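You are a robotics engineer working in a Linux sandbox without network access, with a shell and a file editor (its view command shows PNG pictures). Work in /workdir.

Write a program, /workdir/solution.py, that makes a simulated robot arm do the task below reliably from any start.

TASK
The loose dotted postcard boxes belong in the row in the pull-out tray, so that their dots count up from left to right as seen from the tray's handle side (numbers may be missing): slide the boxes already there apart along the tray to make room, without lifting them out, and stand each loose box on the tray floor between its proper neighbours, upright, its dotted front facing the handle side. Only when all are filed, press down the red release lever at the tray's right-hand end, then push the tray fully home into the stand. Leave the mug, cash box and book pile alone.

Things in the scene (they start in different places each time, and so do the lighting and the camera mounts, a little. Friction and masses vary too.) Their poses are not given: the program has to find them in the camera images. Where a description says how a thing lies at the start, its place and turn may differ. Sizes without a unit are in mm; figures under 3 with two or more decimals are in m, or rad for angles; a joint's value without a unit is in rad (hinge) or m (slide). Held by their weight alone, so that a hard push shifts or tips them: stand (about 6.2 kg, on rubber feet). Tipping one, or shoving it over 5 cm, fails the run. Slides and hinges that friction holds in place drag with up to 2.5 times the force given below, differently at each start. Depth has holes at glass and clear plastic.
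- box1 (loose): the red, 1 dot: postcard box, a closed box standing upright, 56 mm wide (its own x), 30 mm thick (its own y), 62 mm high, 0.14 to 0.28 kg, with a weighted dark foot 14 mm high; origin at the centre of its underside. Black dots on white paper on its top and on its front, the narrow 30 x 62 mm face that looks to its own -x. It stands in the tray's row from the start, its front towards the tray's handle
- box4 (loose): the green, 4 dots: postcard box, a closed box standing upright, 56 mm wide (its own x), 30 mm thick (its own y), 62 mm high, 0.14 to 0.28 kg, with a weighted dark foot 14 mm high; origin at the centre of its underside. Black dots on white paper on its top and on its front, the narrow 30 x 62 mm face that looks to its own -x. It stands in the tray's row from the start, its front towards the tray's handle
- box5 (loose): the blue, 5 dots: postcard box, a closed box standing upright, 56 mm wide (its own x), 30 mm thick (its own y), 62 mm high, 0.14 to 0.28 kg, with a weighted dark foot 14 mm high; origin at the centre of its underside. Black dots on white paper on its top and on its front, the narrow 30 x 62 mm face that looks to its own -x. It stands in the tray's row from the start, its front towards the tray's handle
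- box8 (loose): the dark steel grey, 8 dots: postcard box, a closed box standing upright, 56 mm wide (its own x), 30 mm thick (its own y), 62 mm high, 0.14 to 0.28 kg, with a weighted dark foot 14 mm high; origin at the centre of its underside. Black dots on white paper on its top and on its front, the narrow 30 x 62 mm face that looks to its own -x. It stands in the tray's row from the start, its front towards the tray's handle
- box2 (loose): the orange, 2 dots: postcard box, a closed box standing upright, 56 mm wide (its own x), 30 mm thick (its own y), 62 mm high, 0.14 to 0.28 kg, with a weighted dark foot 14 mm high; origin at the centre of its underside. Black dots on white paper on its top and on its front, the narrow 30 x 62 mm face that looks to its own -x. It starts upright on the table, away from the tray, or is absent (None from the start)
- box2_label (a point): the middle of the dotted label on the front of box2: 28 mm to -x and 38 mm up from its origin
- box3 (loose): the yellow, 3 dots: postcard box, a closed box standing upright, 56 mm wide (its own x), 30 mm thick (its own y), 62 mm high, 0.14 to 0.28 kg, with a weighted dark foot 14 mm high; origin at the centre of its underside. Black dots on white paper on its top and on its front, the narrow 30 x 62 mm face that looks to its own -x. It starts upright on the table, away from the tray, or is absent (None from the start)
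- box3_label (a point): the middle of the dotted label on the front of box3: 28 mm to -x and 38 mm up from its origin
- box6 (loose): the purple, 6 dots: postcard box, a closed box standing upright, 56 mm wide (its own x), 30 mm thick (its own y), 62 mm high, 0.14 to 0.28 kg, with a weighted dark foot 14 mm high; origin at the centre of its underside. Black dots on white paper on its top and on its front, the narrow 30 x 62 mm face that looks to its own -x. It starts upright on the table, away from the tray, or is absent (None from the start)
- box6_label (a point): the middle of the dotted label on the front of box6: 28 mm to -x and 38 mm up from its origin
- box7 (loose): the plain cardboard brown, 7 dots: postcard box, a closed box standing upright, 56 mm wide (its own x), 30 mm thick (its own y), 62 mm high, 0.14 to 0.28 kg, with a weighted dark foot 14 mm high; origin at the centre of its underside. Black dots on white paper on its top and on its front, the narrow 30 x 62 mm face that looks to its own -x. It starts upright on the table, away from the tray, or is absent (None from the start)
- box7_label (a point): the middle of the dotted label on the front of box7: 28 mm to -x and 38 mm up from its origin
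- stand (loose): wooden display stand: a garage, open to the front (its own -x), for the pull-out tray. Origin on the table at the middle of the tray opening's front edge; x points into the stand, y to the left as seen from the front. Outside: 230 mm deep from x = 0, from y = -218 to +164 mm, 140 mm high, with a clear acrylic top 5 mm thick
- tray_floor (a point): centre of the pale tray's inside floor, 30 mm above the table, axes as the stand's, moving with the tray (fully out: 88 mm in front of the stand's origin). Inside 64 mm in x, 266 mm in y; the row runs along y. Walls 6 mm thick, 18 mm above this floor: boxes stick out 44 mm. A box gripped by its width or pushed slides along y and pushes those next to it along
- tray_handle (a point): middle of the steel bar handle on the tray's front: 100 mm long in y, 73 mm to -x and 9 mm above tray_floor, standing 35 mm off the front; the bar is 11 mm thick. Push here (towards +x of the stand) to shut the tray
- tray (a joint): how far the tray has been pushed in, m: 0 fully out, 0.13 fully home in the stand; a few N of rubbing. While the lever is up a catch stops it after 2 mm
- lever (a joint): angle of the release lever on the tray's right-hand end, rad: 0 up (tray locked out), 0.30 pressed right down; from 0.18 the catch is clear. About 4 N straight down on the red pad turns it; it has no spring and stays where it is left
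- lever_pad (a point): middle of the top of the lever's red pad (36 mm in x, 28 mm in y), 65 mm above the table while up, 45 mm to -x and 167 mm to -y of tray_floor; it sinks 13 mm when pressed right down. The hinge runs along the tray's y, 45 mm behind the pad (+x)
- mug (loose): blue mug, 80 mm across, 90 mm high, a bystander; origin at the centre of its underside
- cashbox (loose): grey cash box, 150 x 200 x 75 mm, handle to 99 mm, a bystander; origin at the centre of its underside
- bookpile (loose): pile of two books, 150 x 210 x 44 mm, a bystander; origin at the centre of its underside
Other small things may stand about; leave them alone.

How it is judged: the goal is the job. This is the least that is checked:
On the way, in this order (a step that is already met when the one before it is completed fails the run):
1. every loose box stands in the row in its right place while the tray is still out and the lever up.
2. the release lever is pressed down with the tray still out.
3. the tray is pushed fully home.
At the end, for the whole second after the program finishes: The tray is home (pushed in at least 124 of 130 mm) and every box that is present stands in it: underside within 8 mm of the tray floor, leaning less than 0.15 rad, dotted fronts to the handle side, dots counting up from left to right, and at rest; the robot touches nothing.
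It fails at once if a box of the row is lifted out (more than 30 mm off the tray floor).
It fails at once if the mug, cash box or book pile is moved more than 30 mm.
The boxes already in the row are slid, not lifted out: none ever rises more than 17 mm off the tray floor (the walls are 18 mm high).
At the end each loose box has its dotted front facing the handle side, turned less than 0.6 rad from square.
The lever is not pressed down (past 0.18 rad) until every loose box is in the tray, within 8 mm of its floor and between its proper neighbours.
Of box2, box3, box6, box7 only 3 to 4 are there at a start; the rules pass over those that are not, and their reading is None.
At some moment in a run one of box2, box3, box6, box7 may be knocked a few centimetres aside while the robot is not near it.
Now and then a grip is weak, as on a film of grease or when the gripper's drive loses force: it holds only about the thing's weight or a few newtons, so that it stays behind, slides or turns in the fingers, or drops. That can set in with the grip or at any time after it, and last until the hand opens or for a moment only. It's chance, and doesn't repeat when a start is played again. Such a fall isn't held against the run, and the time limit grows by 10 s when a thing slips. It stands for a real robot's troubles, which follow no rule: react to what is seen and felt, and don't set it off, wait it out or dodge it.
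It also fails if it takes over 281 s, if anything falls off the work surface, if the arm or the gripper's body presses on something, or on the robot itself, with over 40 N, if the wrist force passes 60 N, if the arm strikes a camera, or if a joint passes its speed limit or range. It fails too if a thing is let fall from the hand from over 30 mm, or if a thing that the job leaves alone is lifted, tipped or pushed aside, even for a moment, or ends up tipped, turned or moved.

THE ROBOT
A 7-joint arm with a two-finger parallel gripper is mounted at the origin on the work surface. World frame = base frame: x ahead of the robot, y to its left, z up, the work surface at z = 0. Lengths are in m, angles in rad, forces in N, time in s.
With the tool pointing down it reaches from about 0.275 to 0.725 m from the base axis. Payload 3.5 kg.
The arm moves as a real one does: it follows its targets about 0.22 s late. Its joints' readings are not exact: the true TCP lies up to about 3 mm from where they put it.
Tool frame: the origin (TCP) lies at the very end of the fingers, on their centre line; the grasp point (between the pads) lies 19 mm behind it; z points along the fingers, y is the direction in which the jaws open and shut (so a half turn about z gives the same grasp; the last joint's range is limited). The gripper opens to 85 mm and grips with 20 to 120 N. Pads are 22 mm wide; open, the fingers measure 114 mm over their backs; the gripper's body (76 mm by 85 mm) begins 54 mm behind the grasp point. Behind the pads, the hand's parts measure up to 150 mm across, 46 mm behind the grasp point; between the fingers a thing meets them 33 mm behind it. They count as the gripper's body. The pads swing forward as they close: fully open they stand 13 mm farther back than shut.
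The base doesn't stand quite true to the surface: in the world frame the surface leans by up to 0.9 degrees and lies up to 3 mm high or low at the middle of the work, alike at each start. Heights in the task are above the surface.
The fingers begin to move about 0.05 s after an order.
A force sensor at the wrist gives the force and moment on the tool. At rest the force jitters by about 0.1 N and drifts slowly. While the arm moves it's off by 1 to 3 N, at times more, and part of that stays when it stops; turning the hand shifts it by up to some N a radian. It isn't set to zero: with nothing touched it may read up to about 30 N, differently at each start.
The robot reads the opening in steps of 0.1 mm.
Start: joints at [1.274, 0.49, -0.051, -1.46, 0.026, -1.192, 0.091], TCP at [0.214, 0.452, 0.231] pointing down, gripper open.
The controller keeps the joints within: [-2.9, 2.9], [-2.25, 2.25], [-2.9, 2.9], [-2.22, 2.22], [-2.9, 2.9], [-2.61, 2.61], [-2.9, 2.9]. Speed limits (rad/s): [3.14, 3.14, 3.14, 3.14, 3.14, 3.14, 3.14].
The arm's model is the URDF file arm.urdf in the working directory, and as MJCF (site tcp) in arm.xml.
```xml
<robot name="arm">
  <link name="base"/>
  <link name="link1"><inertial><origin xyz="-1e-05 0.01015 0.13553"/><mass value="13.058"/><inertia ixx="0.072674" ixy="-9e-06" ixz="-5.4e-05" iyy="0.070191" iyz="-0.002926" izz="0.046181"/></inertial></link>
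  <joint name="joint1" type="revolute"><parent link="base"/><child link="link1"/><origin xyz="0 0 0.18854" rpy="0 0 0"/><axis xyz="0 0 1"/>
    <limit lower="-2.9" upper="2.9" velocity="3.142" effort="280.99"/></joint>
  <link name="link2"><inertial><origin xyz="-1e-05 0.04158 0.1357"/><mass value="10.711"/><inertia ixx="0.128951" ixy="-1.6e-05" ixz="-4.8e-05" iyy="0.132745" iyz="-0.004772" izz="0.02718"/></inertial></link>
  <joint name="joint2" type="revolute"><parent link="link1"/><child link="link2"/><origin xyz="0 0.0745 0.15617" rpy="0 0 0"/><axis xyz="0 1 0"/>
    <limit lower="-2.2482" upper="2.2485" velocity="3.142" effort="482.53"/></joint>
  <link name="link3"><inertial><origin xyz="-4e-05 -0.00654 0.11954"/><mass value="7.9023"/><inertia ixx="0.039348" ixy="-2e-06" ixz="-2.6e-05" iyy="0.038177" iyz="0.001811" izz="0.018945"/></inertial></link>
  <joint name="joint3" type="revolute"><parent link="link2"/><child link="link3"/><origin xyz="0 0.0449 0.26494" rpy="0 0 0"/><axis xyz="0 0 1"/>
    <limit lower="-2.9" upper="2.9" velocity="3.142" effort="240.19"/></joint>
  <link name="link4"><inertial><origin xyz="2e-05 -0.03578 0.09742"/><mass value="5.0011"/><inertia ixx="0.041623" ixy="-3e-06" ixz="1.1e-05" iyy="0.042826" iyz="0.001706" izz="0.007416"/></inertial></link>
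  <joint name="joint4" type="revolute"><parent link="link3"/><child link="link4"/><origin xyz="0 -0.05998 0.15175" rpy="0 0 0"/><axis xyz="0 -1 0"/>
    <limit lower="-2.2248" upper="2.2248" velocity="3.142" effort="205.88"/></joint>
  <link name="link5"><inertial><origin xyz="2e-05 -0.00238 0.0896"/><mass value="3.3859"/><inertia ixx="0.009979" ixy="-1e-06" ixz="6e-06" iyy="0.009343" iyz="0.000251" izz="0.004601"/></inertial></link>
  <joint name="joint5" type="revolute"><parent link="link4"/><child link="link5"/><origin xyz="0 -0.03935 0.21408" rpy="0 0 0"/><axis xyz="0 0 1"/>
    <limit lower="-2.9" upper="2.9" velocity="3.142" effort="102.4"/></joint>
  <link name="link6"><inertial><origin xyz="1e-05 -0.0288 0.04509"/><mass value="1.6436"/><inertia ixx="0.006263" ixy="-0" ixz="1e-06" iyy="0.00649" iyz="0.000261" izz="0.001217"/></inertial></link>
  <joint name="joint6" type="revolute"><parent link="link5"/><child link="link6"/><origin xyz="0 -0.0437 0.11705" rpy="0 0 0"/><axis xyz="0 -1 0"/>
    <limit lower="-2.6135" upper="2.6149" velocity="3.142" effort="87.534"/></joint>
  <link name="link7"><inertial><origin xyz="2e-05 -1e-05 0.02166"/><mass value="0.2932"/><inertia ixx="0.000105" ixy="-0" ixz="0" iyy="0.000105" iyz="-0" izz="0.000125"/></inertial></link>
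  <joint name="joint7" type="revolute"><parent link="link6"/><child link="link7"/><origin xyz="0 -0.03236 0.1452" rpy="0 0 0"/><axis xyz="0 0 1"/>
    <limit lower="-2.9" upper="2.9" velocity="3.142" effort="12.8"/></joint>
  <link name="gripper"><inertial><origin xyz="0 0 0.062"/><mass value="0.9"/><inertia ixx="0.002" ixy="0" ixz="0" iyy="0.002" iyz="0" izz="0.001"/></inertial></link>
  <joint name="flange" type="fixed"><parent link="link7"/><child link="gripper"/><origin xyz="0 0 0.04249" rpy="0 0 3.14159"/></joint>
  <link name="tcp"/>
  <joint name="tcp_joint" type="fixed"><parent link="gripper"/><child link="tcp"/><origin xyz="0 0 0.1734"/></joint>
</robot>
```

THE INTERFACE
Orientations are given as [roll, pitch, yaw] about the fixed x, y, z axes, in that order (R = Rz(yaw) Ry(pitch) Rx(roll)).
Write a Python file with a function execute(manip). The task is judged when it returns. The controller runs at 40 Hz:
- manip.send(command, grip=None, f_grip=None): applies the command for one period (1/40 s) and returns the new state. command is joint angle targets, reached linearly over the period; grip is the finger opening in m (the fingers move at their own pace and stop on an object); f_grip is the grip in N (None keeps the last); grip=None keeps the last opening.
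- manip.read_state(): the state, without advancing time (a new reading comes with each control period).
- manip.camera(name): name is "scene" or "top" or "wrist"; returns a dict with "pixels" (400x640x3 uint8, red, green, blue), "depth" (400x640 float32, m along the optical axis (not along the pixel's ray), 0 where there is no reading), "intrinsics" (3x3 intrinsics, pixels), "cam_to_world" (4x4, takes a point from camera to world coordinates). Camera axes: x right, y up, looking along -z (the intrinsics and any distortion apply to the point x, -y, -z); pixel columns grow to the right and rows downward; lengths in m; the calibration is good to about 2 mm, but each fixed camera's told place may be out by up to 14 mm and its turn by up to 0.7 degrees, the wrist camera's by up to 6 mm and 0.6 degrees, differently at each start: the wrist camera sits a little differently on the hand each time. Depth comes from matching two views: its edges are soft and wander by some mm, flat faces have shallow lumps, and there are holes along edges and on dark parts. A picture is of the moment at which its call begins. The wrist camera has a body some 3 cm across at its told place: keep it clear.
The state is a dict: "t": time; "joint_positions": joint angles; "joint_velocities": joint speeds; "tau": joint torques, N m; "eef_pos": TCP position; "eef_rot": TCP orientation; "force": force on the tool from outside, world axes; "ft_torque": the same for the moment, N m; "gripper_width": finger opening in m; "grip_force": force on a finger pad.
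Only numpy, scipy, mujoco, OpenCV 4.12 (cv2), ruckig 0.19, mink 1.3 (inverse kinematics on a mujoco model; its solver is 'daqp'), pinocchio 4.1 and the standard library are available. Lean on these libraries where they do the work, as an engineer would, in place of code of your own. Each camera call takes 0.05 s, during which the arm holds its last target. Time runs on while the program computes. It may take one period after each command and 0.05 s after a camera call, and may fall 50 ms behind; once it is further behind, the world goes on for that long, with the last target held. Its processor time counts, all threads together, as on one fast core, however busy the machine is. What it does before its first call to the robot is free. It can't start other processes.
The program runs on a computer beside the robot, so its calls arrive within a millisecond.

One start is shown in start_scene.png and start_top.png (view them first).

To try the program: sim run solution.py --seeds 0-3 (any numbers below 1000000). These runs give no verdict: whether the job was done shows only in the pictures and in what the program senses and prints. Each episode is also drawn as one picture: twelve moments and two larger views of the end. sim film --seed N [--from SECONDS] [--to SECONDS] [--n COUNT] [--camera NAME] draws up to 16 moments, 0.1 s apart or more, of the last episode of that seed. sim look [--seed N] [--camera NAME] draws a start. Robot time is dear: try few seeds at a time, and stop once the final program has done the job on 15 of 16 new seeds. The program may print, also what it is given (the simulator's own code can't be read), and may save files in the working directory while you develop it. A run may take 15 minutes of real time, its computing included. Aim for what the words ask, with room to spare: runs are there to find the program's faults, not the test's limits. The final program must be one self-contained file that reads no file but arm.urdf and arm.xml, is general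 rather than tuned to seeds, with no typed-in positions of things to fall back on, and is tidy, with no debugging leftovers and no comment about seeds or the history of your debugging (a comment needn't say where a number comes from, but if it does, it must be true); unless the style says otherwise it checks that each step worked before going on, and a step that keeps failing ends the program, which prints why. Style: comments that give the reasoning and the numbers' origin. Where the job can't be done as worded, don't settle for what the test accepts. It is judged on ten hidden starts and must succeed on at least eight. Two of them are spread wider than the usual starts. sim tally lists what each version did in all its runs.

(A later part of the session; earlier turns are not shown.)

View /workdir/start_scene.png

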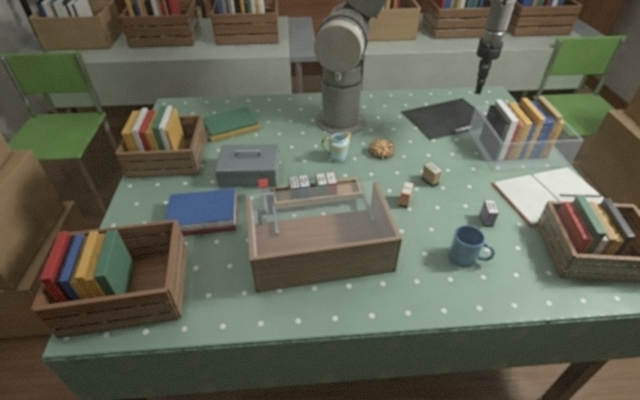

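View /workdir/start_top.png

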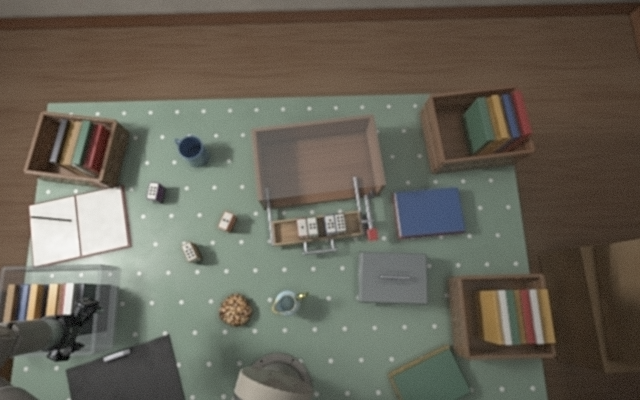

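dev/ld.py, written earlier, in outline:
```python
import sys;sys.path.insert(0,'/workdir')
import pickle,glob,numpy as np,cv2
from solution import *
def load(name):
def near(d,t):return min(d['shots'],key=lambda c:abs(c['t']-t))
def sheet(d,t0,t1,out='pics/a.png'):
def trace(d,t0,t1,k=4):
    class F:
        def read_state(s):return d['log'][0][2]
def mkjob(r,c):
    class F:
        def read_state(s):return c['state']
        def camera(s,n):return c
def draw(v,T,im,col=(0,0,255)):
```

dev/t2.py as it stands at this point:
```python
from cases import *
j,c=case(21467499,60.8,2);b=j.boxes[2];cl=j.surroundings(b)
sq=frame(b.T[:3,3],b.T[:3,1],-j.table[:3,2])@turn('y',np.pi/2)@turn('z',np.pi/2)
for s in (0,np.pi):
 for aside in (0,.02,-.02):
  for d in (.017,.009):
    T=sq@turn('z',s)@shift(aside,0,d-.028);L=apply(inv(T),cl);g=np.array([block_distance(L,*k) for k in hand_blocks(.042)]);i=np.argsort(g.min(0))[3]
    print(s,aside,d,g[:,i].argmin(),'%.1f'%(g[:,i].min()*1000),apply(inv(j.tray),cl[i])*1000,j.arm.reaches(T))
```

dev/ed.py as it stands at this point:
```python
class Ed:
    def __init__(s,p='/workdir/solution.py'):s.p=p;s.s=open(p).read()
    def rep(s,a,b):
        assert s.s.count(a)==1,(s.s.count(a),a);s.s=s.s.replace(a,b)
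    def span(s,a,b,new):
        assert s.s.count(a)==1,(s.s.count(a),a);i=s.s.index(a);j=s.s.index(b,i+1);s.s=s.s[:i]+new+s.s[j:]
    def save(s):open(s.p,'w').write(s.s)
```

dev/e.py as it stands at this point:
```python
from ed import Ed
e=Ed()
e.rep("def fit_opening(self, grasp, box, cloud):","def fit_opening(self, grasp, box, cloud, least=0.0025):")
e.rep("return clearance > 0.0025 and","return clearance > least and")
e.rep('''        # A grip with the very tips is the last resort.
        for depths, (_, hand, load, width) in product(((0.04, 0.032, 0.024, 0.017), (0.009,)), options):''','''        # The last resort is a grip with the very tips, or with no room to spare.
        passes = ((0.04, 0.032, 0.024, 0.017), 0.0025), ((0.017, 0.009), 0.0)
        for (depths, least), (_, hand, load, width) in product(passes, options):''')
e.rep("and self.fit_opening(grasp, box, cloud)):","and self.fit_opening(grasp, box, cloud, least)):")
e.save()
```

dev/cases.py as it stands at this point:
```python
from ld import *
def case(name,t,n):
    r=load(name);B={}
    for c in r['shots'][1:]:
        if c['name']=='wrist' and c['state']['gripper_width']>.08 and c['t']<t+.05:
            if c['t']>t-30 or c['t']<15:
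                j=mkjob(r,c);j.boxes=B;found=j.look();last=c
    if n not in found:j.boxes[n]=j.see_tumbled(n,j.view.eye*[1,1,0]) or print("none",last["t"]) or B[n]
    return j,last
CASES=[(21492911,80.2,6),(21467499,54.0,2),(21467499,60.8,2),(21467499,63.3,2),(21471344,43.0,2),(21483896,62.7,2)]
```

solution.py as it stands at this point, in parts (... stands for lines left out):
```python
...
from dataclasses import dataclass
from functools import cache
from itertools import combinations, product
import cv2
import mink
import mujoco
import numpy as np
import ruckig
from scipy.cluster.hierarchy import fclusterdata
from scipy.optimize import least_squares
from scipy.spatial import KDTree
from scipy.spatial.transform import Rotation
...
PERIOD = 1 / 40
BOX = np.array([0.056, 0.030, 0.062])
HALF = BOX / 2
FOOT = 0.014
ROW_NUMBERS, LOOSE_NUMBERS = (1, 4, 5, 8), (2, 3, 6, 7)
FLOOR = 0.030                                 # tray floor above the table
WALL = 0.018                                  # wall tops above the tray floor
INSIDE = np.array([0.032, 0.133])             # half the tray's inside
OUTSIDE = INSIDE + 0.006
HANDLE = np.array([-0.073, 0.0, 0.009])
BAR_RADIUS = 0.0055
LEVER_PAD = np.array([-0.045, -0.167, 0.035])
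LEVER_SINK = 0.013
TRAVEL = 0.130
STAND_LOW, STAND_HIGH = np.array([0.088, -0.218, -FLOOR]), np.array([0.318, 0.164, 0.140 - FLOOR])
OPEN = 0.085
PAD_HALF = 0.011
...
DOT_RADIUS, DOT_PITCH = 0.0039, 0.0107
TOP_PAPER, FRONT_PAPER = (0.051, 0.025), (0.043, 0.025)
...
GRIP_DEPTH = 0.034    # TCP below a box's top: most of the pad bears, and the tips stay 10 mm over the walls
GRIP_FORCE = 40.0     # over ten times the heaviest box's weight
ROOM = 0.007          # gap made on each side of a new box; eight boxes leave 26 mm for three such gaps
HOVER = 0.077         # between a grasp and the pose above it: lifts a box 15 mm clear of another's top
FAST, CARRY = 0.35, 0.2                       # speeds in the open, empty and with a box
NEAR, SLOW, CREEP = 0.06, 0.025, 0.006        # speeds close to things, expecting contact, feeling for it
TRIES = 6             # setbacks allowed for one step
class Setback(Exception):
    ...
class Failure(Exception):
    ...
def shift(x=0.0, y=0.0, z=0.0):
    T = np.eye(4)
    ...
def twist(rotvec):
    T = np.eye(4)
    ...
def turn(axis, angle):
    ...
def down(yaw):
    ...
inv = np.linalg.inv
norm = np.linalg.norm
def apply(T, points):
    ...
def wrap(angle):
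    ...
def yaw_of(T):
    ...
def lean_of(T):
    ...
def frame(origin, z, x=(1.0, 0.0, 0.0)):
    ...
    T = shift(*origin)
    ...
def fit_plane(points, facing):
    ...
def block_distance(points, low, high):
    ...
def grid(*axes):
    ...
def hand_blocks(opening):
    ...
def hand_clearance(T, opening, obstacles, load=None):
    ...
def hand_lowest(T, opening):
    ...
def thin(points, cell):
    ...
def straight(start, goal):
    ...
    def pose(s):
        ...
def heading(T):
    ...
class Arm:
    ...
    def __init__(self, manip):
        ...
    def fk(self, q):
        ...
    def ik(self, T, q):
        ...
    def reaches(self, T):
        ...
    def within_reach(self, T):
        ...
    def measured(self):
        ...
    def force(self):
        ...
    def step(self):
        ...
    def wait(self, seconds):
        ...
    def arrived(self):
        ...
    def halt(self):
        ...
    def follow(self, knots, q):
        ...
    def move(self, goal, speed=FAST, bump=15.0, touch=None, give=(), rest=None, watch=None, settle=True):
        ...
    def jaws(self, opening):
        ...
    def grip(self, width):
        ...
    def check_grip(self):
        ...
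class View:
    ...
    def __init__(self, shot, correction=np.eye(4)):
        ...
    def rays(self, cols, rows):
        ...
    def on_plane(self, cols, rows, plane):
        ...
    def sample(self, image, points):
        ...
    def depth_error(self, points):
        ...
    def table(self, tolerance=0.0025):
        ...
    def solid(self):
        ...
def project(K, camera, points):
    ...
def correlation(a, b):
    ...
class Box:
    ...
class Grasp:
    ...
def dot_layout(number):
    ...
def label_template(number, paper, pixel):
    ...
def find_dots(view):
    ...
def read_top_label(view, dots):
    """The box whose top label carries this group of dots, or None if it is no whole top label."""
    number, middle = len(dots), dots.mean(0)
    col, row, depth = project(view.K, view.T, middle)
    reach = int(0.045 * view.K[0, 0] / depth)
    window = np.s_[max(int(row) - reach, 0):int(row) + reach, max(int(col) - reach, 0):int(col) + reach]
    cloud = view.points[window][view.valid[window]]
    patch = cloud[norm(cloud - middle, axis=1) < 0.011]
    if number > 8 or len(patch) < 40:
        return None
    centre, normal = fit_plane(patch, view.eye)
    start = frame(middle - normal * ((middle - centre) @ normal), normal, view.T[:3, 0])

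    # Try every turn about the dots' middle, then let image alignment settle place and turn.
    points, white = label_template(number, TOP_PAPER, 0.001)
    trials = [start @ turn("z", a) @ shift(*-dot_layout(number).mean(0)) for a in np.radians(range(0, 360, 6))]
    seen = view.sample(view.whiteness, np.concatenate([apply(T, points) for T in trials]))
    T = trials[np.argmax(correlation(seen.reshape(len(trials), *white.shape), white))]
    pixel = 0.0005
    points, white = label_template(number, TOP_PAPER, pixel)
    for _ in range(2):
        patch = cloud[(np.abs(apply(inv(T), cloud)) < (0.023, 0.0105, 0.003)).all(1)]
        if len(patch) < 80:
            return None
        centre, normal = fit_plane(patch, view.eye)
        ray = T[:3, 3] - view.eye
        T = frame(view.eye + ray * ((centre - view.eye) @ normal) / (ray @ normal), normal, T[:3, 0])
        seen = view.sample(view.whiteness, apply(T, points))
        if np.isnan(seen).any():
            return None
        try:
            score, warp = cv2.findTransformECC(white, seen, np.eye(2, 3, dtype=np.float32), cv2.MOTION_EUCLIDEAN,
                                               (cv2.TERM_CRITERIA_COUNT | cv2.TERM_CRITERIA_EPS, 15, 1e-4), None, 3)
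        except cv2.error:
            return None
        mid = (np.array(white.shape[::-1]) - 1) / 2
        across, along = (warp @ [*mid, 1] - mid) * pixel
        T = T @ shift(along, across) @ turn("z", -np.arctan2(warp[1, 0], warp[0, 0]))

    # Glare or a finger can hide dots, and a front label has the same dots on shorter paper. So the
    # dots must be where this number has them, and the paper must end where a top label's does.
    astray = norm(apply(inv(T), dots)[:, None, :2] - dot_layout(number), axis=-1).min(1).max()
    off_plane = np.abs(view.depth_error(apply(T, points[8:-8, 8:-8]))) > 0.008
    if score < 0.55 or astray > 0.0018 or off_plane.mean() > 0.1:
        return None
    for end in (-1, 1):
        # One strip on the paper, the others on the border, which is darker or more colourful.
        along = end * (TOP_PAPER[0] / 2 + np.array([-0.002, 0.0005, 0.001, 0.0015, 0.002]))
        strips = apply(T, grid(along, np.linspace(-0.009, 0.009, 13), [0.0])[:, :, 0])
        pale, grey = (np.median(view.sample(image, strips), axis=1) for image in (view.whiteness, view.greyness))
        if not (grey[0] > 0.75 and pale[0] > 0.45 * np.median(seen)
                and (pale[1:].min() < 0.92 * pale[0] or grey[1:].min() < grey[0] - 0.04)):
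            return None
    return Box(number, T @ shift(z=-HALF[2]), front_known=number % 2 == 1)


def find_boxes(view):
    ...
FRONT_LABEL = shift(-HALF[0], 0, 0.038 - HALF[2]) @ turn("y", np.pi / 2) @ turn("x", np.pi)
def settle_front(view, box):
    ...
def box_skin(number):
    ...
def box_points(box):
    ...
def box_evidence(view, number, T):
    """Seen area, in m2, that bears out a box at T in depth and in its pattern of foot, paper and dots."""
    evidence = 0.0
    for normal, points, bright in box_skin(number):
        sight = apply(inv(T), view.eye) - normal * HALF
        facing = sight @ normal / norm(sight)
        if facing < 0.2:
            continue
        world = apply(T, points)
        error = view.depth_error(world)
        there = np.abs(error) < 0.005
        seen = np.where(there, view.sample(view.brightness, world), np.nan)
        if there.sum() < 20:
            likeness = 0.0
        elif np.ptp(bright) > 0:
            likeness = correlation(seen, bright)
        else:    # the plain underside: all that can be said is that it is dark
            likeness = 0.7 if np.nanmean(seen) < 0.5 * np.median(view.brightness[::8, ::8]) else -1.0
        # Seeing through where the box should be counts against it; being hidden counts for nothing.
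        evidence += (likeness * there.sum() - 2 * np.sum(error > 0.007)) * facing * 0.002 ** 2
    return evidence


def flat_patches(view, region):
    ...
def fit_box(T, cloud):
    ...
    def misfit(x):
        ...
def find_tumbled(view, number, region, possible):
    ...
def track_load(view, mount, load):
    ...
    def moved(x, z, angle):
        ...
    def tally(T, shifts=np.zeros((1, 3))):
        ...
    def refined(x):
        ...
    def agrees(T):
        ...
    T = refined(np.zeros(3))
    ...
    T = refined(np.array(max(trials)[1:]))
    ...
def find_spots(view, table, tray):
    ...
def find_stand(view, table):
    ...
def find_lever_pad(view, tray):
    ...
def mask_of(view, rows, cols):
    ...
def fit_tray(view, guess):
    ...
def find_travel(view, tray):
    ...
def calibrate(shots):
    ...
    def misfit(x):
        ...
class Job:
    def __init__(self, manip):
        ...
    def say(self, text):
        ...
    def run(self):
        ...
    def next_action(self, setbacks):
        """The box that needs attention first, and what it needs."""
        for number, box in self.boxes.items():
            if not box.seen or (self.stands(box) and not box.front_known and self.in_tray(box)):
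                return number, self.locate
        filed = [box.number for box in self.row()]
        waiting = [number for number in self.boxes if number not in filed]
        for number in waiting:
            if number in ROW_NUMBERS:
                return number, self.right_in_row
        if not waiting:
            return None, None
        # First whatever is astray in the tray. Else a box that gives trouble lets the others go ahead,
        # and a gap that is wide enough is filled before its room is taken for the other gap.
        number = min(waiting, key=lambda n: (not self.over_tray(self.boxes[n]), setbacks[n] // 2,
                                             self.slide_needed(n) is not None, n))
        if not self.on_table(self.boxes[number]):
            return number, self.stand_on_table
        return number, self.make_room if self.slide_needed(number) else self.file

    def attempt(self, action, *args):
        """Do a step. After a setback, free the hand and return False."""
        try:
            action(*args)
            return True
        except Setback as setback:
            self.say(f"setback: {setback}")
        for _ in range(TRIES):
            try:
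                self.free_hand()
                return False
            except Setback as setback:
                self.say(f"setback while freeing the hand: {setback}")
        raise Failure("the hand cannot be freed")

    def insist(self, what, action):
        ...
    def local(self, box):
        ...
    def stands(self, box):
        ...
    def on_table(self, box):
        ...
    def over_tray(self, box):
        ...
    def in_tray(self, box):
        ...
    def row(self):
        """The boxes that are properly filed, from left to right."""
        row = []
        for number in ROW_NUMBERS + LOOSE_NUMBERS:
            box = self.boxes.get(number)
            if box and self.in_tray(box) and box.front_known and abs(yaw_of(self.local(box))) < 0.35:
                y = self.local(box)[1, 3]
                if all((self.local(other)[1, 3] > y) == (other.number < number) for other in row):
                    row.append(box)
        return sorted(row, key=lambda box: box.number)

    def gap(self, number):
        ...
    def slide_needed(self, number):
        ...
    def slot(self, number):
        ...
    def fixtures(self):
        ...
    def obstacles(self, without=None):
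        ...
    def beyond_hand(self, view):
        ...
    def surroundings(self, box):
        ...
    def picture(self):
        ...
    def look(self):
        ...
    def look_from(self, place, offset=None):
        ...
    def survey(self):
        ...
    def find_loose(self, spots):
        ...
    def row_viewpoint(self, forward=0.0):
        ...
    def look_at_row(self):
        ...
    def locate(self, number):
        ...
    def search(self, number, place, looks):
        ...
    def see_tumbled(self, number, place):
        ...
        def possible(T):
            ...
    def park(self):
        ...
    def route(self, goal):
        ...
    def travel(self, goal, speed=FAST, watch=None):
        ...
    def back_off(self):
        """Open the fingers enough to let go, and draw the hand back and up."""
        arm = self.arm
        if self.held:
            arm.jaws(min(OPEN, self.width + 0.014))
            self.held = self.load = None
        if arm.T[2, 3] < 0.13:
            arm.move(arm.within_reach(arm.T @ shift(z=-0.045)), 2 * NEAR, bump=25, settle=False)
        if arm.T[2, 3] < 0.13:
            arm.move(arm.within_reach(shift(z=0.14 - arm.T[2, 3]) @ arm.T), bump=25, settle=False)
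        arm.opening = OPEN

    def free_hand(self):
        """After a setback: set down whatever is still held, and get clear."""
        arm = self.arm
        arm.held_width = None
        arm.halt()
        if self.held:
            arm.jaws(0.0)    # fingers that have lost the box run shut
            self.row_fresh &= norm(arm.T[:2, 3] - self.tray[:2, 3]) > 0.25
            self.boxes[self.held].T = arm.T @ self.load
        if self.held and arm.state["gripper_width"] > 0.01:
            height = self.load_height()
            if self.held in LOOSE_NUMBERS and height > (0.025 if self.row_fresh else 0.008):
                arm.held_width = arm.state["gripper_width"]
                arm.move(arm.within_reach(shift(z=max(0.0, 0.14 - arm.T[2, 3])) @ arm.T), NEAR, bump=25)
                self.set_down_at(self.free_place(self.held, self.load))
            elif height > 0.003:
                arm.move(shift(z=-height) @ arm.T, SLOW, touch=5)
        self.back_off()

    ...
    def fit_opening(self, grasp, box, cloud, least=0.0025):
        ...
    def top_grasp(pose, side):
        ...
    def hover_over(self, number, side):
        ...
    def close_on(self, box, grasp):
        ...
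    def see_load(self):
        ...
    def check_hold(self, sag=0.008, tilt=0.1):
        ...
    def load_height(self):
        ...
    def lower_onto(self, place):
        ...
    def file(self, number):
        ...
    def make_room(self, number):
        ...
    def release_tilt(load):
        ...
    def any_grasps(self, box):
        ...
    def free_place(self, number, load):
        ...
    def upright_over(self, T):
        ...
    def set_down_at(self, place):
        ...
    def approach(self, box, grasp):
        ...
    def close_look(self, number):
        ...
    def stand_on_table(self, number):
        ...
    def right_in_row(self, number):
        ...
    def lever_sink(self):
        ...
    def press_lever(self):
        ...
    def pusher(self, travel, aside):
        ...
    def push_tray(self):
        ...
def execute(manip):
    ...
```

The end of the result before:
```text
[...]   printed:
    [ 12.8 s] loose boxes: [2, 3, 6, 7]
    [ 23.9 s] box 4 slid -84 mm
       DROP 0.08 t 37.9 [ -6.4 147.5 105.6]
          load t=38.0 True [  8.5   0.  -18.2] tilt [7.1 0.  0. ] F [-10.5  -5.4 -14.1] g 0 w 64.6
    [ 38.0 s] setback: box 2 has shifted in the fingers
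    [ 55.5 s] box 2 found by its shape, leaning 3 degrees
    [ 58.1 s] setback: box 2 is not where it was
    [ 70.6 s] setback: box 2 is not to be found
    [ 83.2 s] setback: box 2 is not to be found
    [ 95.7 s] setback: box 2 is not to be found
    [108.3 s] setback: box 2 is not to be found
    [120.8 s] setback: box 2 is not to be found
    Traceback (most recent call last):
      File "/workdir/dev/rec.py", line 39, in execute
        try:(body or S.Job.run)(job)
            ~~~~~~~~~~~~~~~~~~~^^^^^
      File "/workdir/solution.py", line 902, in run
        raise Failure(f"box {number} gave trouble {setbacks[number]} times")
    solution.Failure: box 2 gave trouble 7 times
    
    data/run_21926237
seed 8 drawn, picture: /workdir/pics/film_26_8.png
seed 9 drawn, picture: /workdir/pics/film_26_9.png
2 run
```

```bash
cd /workdir; cat > dev/t2.py <<'E'
from ld import *
def pk(name,ts):
    r=load(name);return [cv2.putText(near(r,t)['pixels'][:,:,::-1].copy(),'%.1f'%near(r,t)['t'],(5,25),0,.9,(0,0,255),2) for t in ts]
r=load(21926237);print([(round(c['t'],1),c['name']) for c in r['shots'] if 38<c['t']<62])
tile(pk(22077521,[114,118,120])+pk(21926237,[41,44,46,48,55.5,58])+pk(22166337,[77.8,92.9,101.2]))
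r=load(22166337);trace(r,92.5,98,6)
E
python3 dev/t2.py; sim film --seed 9 --from 37.6 --to 39.1 --n 12 --camera scene
```

View /workdir/pics/a.png

```text
[(38.1, 'wrist'), (41.9, 'wrist'), (43.4, 'wrist'), (45.2, 'wrist'), (46.7, 'wrist'), (48.8, 'wrist'), (52.0, 'top'), (54.0, 'wrist'), (55.6, 'wrist'), (58.1, 'wrist')]
92.54 cmd [-186.   -33.2   93.3] at [-185.9  -33.2   94.6] F [0. 0. 0.] w 55.2 g 42 dq 3.6 v 0.033
92.69 cmd [-186.   -33.2   93.3] at [-185.7  -33.2   94. ] F [-0.1 -0.3  0.3] w 55.2 g 42 dq 1.3 v 0.008
92.84 cmd [-186.   -33.2   93.3] at [-185.8  -33.1   93.6] F [-0.4 -0.5  0.1] w 55.2 g 42 dq 0.6 v 0.004
93.04 cmd [-186.   -33.2   90.9] at [-185.8  -33.1   93.4] F [-0.2 -0.4  0.2] w 55.2 g 42 dq 7.0 v 0.005
93.19 cmd [-185.9  -33.1   82. ] at [-185.5  -33.3   91.4] F [-0.  -0.3  0.8] w 55.2 g 42 dq 25.4 v 0.096
93.34 cmd [-185.8  -33.1   73. ] at [-185.9  -33.3   84.3] F [-0.6 -0.1  0.5] w 55.2 g 42 dq 32.0 v 0.147
93.49 cmd [-185.7  -33.1   64. ] at [-185.9  -33.    75.7] F [ 0.  -0.3  0.5] w 55.2 g 42 dq 33.8 v 0.164
93.64 cmd [-185.6  -33.1   55. ] at [-185.6  -32.6   66.9] F [-0.8 -0.   0. ] w 55.2 g 42 dq 34.2 v 0.167
93.79 cmd [-185.4  -33.    46. ] at [-185.3  -32.7   58.1] F [-0.5  0.   0.9] w 55.2 g 42 dq 34.0 v 0.167
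93.94 cmd [-185.3  -33.    37. ] at [-185.4  -33.    49.2] F [ 0.3 -0.8  0.9] w 55.2 g 42 dq 33.8 v 0.166
94.09 cmd [-185.2  -33.    28. ] at [-185.2  -33.    40.2] F [-0.6 -0.6  0.4] w 55.2 g 42 dq 33.5 v 0.165
94.24 cmd [-185.1  -33.    19.1] at [-185.1  -33.    31.2] F [-0.6 -0.3  0.1] w 55.2 g 42 dq 33.2 v 0.163
94.39 cmd [-185.   -32.9   11.3] at [-184.9  -32.9   22.2] F [-0.1 -0.9  0.3] w 55.2 g 42 dq 29.5 v 0.161
94.54 cmd [-185.   -32.9   10.2] at [-185.2  -32.7   14.4] F [-0.3 -0.4 -0.3] w 55.2 g 42 dq 12.5 v 0.087
94.69 cmd [-185.   -32.9    6.5] at [-184.9  -33.1   11.3] F [-0.2  0.1  0.3] w 55.2 g 42 dq 12.4 v 0.061
94.84 cmd [-185.   -32.9    2.8] at [-184.8  -33.3    8. ] F [-0.2 -0.5  0.3] w 55.2 g 42 dq 13.0 v 0.063
94.99 cmd [-185.   -32.9   -1. ] at [-184.9  -33.3    4.2] F [-0.5 -0.3  0.6] w 55.2 g 42 dq 13.1 v 0.064
95.14 cmd [-185.   -32.9   -4.7] at [-184.9  -33.2    0.4] F [-0.4 -0.   0.1] w 55.2 g 42 dq 13.1 v 0.065
95.29 cmd [-185.   -32.9   -8.5] at [-184.9  -33.    -3.4] F [-0.3 -0.3  0.3] w 55.2 g 42 dq 13.0 v 0.064
95.44 cmd [-185.   -32.9  -12. ] at [-184.9  -32.9   -7.1] F [-0.4 -0.6  0.2] w 55.2 g 42 dq 12.4 v 0.063
95.59 cmd [-185.   -32.9  -12.5] at [-185.   -32.8  -10.6] F [-0.3 -0.1 -0. ] w 55.2 g 42 dq 5.3 v 0.038
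95.74 cmd [-185.1  -32.9  -11.3] at [-185.1  -33.   -11.5] F [-2.5  0.  14.1] w 55.2 g 43 dq 0.6 v 0.003
95.89 cmd [-185.1  -32.9  -11.3] at [-185.1  -33.   -11.5] F [-2.5  0.7 13.7] w 55.2 g 43 dq 0.6 v 0.002
96.04 cmd [-185.1  -32.9  -11.3] at [-185.1  -33.   -11.5] F [-2.5  0.4 13.6] w 55.2 g 43 dq 0.6 v 0.001
96.19 cmd [-185.1  -32.9  -11.3] at [-185.   -32.7  -11.9] F [-0.5 -0.3  1.6] w 64.6 g 0 dq 1.3 v 0.009
96.34 cmd [-185.1  -32.9  -11.3] at [-185.1  -32.7  -11.8] F [-0.6 -0.3  1.6] w 70.0 g 0 dq 1.3 v 0.006
96.49 cmd [-185.1  -32.9   -4.5] at [-185.3  -32.7  -11.8] F [-0.4 -0.5  2. ] w 70.0 g 0 dq 17.3 v 0.029
96.64 cmd [-185.1  -32.8   13. ] at [-187.1  -31.9   -7. ] F [-0.7 -0.4  0.7] w 70.0 g 0 dq 47.9 v 0.182
96.79 cmd [-185.   -32.7   29.7] at [-186.4  -32.5    7.7] F [ 0.3 -0.3  2.3] w 70.0 g 0 dq 56.7 v 0.272
96.94 cmd [-185.   -32.7   33.7] at [-184.6  -33.    23.9] F [-0.5 -0.1  2.5] w 70.0 g 0 dq 28.3 v 0.211
97.09 cmd [-185.   -32.7   38.2] at [-184.6  -32.8   31.4] F [-0.1 -0.4  2.2] w 70.0 g 0 dq 20.4 v 0.084
97.24 cmd [-185.3  -32.9   61.7] at [-186.3  -32.4   36.3] F [-0.2 -0.5  1.3] w 70.0 g 0 dq 66.3 v 0.213
97.39 cmd [-185.7  -33.1   91.8] at [-186.3  -32.6   54.7] F [-0.9 -0.6  2. ] w 70.0 g 0 dq 100.0 v 0.445
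97.54 cmd [-185.8  -33.2  105.4] at [-185.3  -33.2   81.4] F [-0.2  1.   3. ] w 70.0 g 0 dq 68.3 v 0.433
97.69 cmd [-185.7  -33.2  106. ] at [-184.8  -33.5   99.3] F [-1.  -0.1  3.1] w 70.0 g 0 dq 23.3 v 0.186
97.84 cmd [-181.9  -30.9  108.3] at [-186.   -33.2  103.9] F [-0.5 -0.5  2. ] w 85.0 g 0 dq 47.1 v 0.096
97.99 cmd [-169.4  -23.6  115.7] at [-183.6  -31.4  106.8] F [-0.7 -0.5  1.1] w 85.0 g 0 dq 162.6 v 0.538
picture: /workdir/pics/part_0_9.png
```

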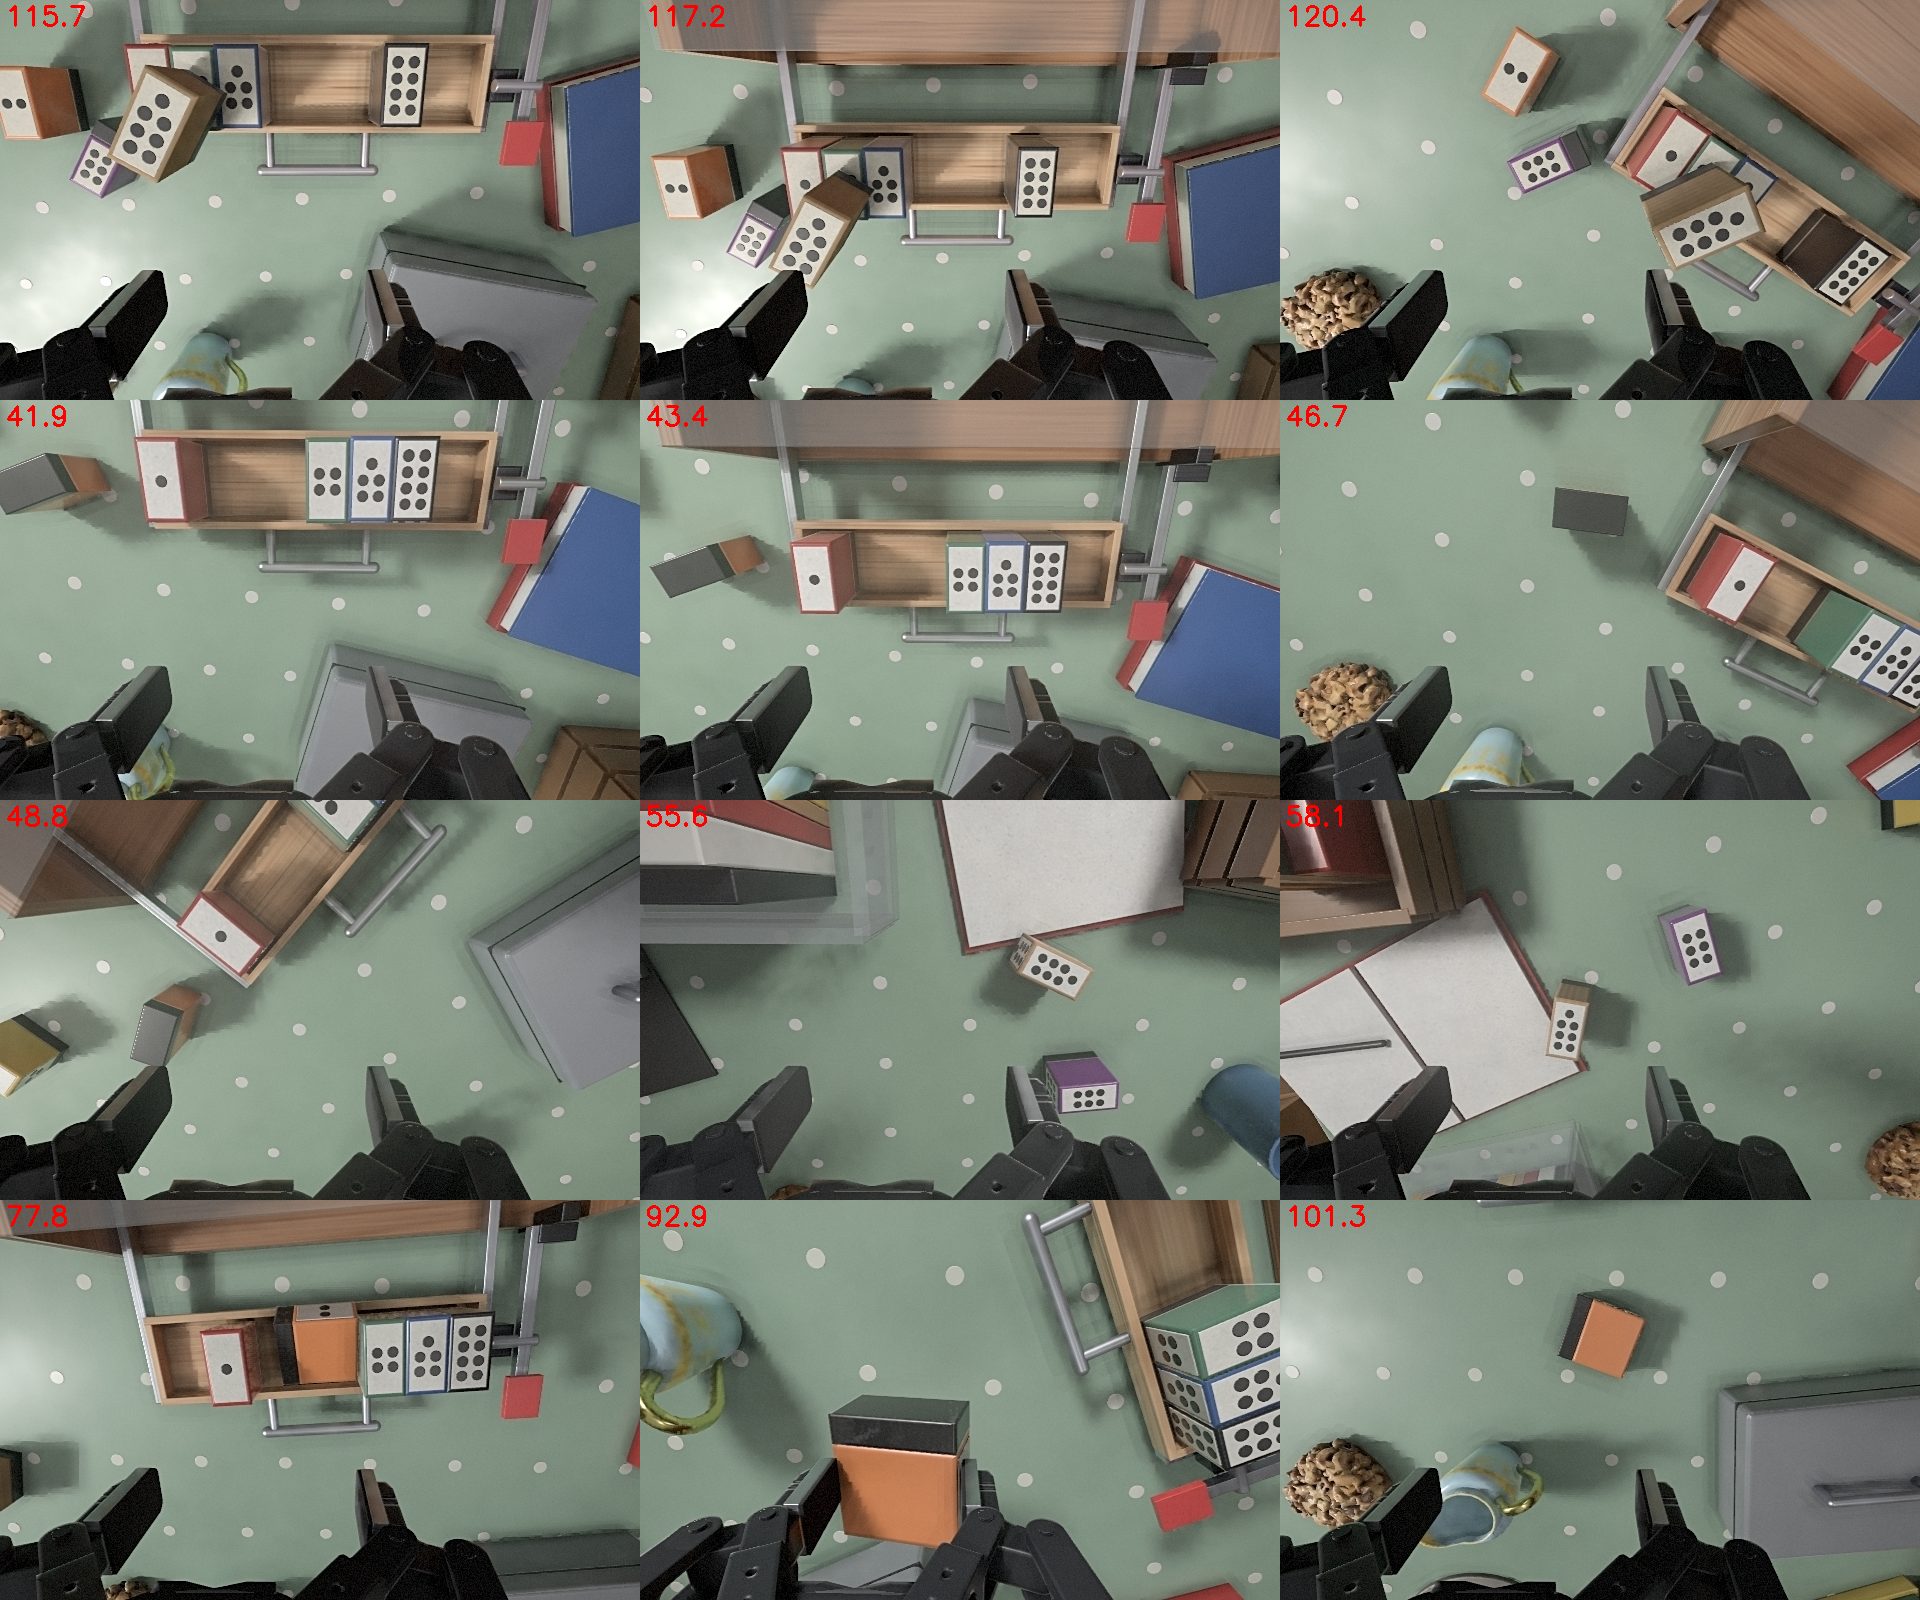

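```bash
cd /workdir; cat > dev/e.py <<'E'
from ed import Ed
e=Ed()
e.span("        else:    # the plain underside","        # Seeing through",'''        else:    # the plain underside: colourless, and even with a shine no brighter than the table
            plain = np.nanmedian(view.sample(view.greyness, world)) > 0.7
            likeness = 0.6 if plain and np.nanmean(seen) < np.median(view.brightness[::8, ::8]) else -1.0
''')
e.span('''        for number, box in self.boxes.items():
            if not box.seen or''',"    def attempt(",'''        filed = [box.number for box in self.row()]
        waiting = [number for number in self.boxes if number not in filed]
        if not waiting:
            return None, None

        def need(number):
            """(urgency, action): what is astray in the tray may hide or hinder the rest, so it comes first."""
            box = self.boxes[number]
            if not box.seen or (self.in_tray(box) and not box.front_known):
                return 1, self.locate
            if number in ROW_NUMBERS:
                return 2, self.right_in_row
            if self.over_tray(box):
                return 0, self.stand_on_table
            return 3, None if self.on_table(box) else self.stand_on_table

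        number = min(waiting, key=lambda n: need(n)[0])
        if need(number)[0] == 3:
            # A box that gives trouble lets the others go ahead, and a gap that is wide enough is
            # filled before its room is taken for the other gap.
            number = min(waiting, key=lambda n: (setbacks[n] // 3, self.slide_needed(n) is not None, n))
        return number, need(number)[1] or (self.make_room if self.slide_needed(number) else self.file)

''')
e.rep("if box and self.in_tray(box) and box.front_known and","if box and box.seen and self.in_tray(box) and box.front_known and")
e.span('''        if self.held:
            arm.jaws(min(OPEN, self.width''',"        arm.opening = OPEN\n\n    def free_hand",'''        if self.held:
            arm.jaws(min(OPEN, self.width + 0.014))
        if self.held or arm.T[2, 3] < 0.13:
            self.held = self.load = None
            arm.move(arm.within_reach(arm.T @ shift(z=-0.045)), 2 * NEAR, bump=25, settle=False)
        if arm.T[2, 3] < 0.13:
            arm.move(arm.within_reach(shift(z=0.14 - arm.T[2, 3]) @ arm.T), bump=25, settle=False)
''')
e.save()
E
python3 dev/e.py; cat > dev/t2.py <<'E'
from cases import *
import solution,inspect
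for t in (45.2,46.7,48.8):
    j,c=case(21926237,t,2);b=j.boxes[2];print(t,lean_of(b.T),box_evidence(j.view,2,b.T)*1e4)
    if lean_of(b.T)>3:
      for g in j.any_grasps(b):
        p=j.free_place(2,g.load);print('  ',g.T[:3,2],g.width,j.release_tilt(g.load),p is None)
        if p is not None:break
src=inspect.getsource(solution.read_top_label).replace("    if score < 0.55","    print('     n',number,'score %.2f astray %.1f'%(score,astray*1000),'off %.2f'%off_plane.mean())\n    if score < 0.55").replace("        if not (grey[0]","        print('       ',pale,grey*100)\n        if not (grey[0]")
exec(src,solution.__dict__)
r=load(21926237)
for t in (54,55.6,58.1):print(t,sorted(find_boxes(View(near(r,t),r['C']))))
E
python3 dev/t2.py
```

```text
45.2 3.134554545466053 7.58599560520023
   [ 0.6  0.3 -0.7] 0.056 (1, np.float64(-0.7996392891674518)) True
   [ 0.5  0.2 -0.9] 0.056 (1, np.float64(-0.85)) False
none 46.7333
46.7 0.013359247428458171 -7.964232440469528
48.8 3.1189653677153992 14.083671493021534
   [ 0.6  0.3 -0.7] 0.056 (1, np.float64(-0.7779026632446913)) True
   [ 0.6  0.3 -0.7] 0.056 (1, np.float64(0.7779026632446913)) True
   [ 0.5  0.2 -0.9] 0.056 (1, np.float64(-0.85)) False
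     n 3 score 0.92 astray 0.7 off 0.00
        [162.8 108.  103.3  95.   86.8] [89.6 69.4 66.7 64.2 62.8]
        [164.2 116.  113.  111.2 107.3] [89.1 71.  69.9 70.3 71.3]
     n 1 score 0.21 astray 1.7 off 0.67
     n 6 score 0.97 astray 0.4 off 0.00
        [187.   83.   79.3  73.7  71.6] [96.2 83.1 82.  82.1 84.3]
        [191.8  86.7  83.   85.3 100.8] [96.2 81.6 81.1 83.3 88.3]
     n 7 score 0.96 astray 0.4 off 0.00
        [189.2 121.7 118.6 115.4 112. ] [93.4 78.5 77.2 77.4 78.4]
        [187.8 120.8 115.  112.4 121.1] [93.2 78.  76.8 77.1 80. ]
54 [3, 6, 7]
     n 1 score 0.23 astray 2.4 off 0.00
     n 6 score 0.96 astray 0.9 off 0.00
        [190.3  83.   80.4  75.9  69.1] [96.  81.2 79.7 78.9 78.6]
        [195.4  92.8  86.8  94.5 114.8] [96.1 85.9 86.  88.8 93. ]
     n 7 score 0.96 astray 0.6 off 0.00
        [192.2 124.5 120.5 116.1 112.3] [93.5 77.9 76.  75.  74.5]
        [191.2 122.1 116.8 117.3 119. ] [92.5 79.6 79.1 80.2 82.1]
     n 1 score 0.19 astray 4.6 off 0.65
55.6 [6, 7]
     n 6 score 0.98 astray 0.3 off 0.00
        [194.4  89.2  89.1  89.8  88.8] [96.5 78.4 77.1 77.  77.5]
        [192.8  79.1  74.9  77.3  90.8] [96.3 84.5 85.  87.6 91.8]
     n 7 score 0.95 astray 0.4 off 0.00
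        [191.3 122.2 117.4 120.4 134.5] [92.7 82.  81.3 81.9 84.4]
        [190.1 124.3 120.4 117.4 114.1] [93.  77.6 75.6 73.8 72.9]
58.1 [6, 7]
```

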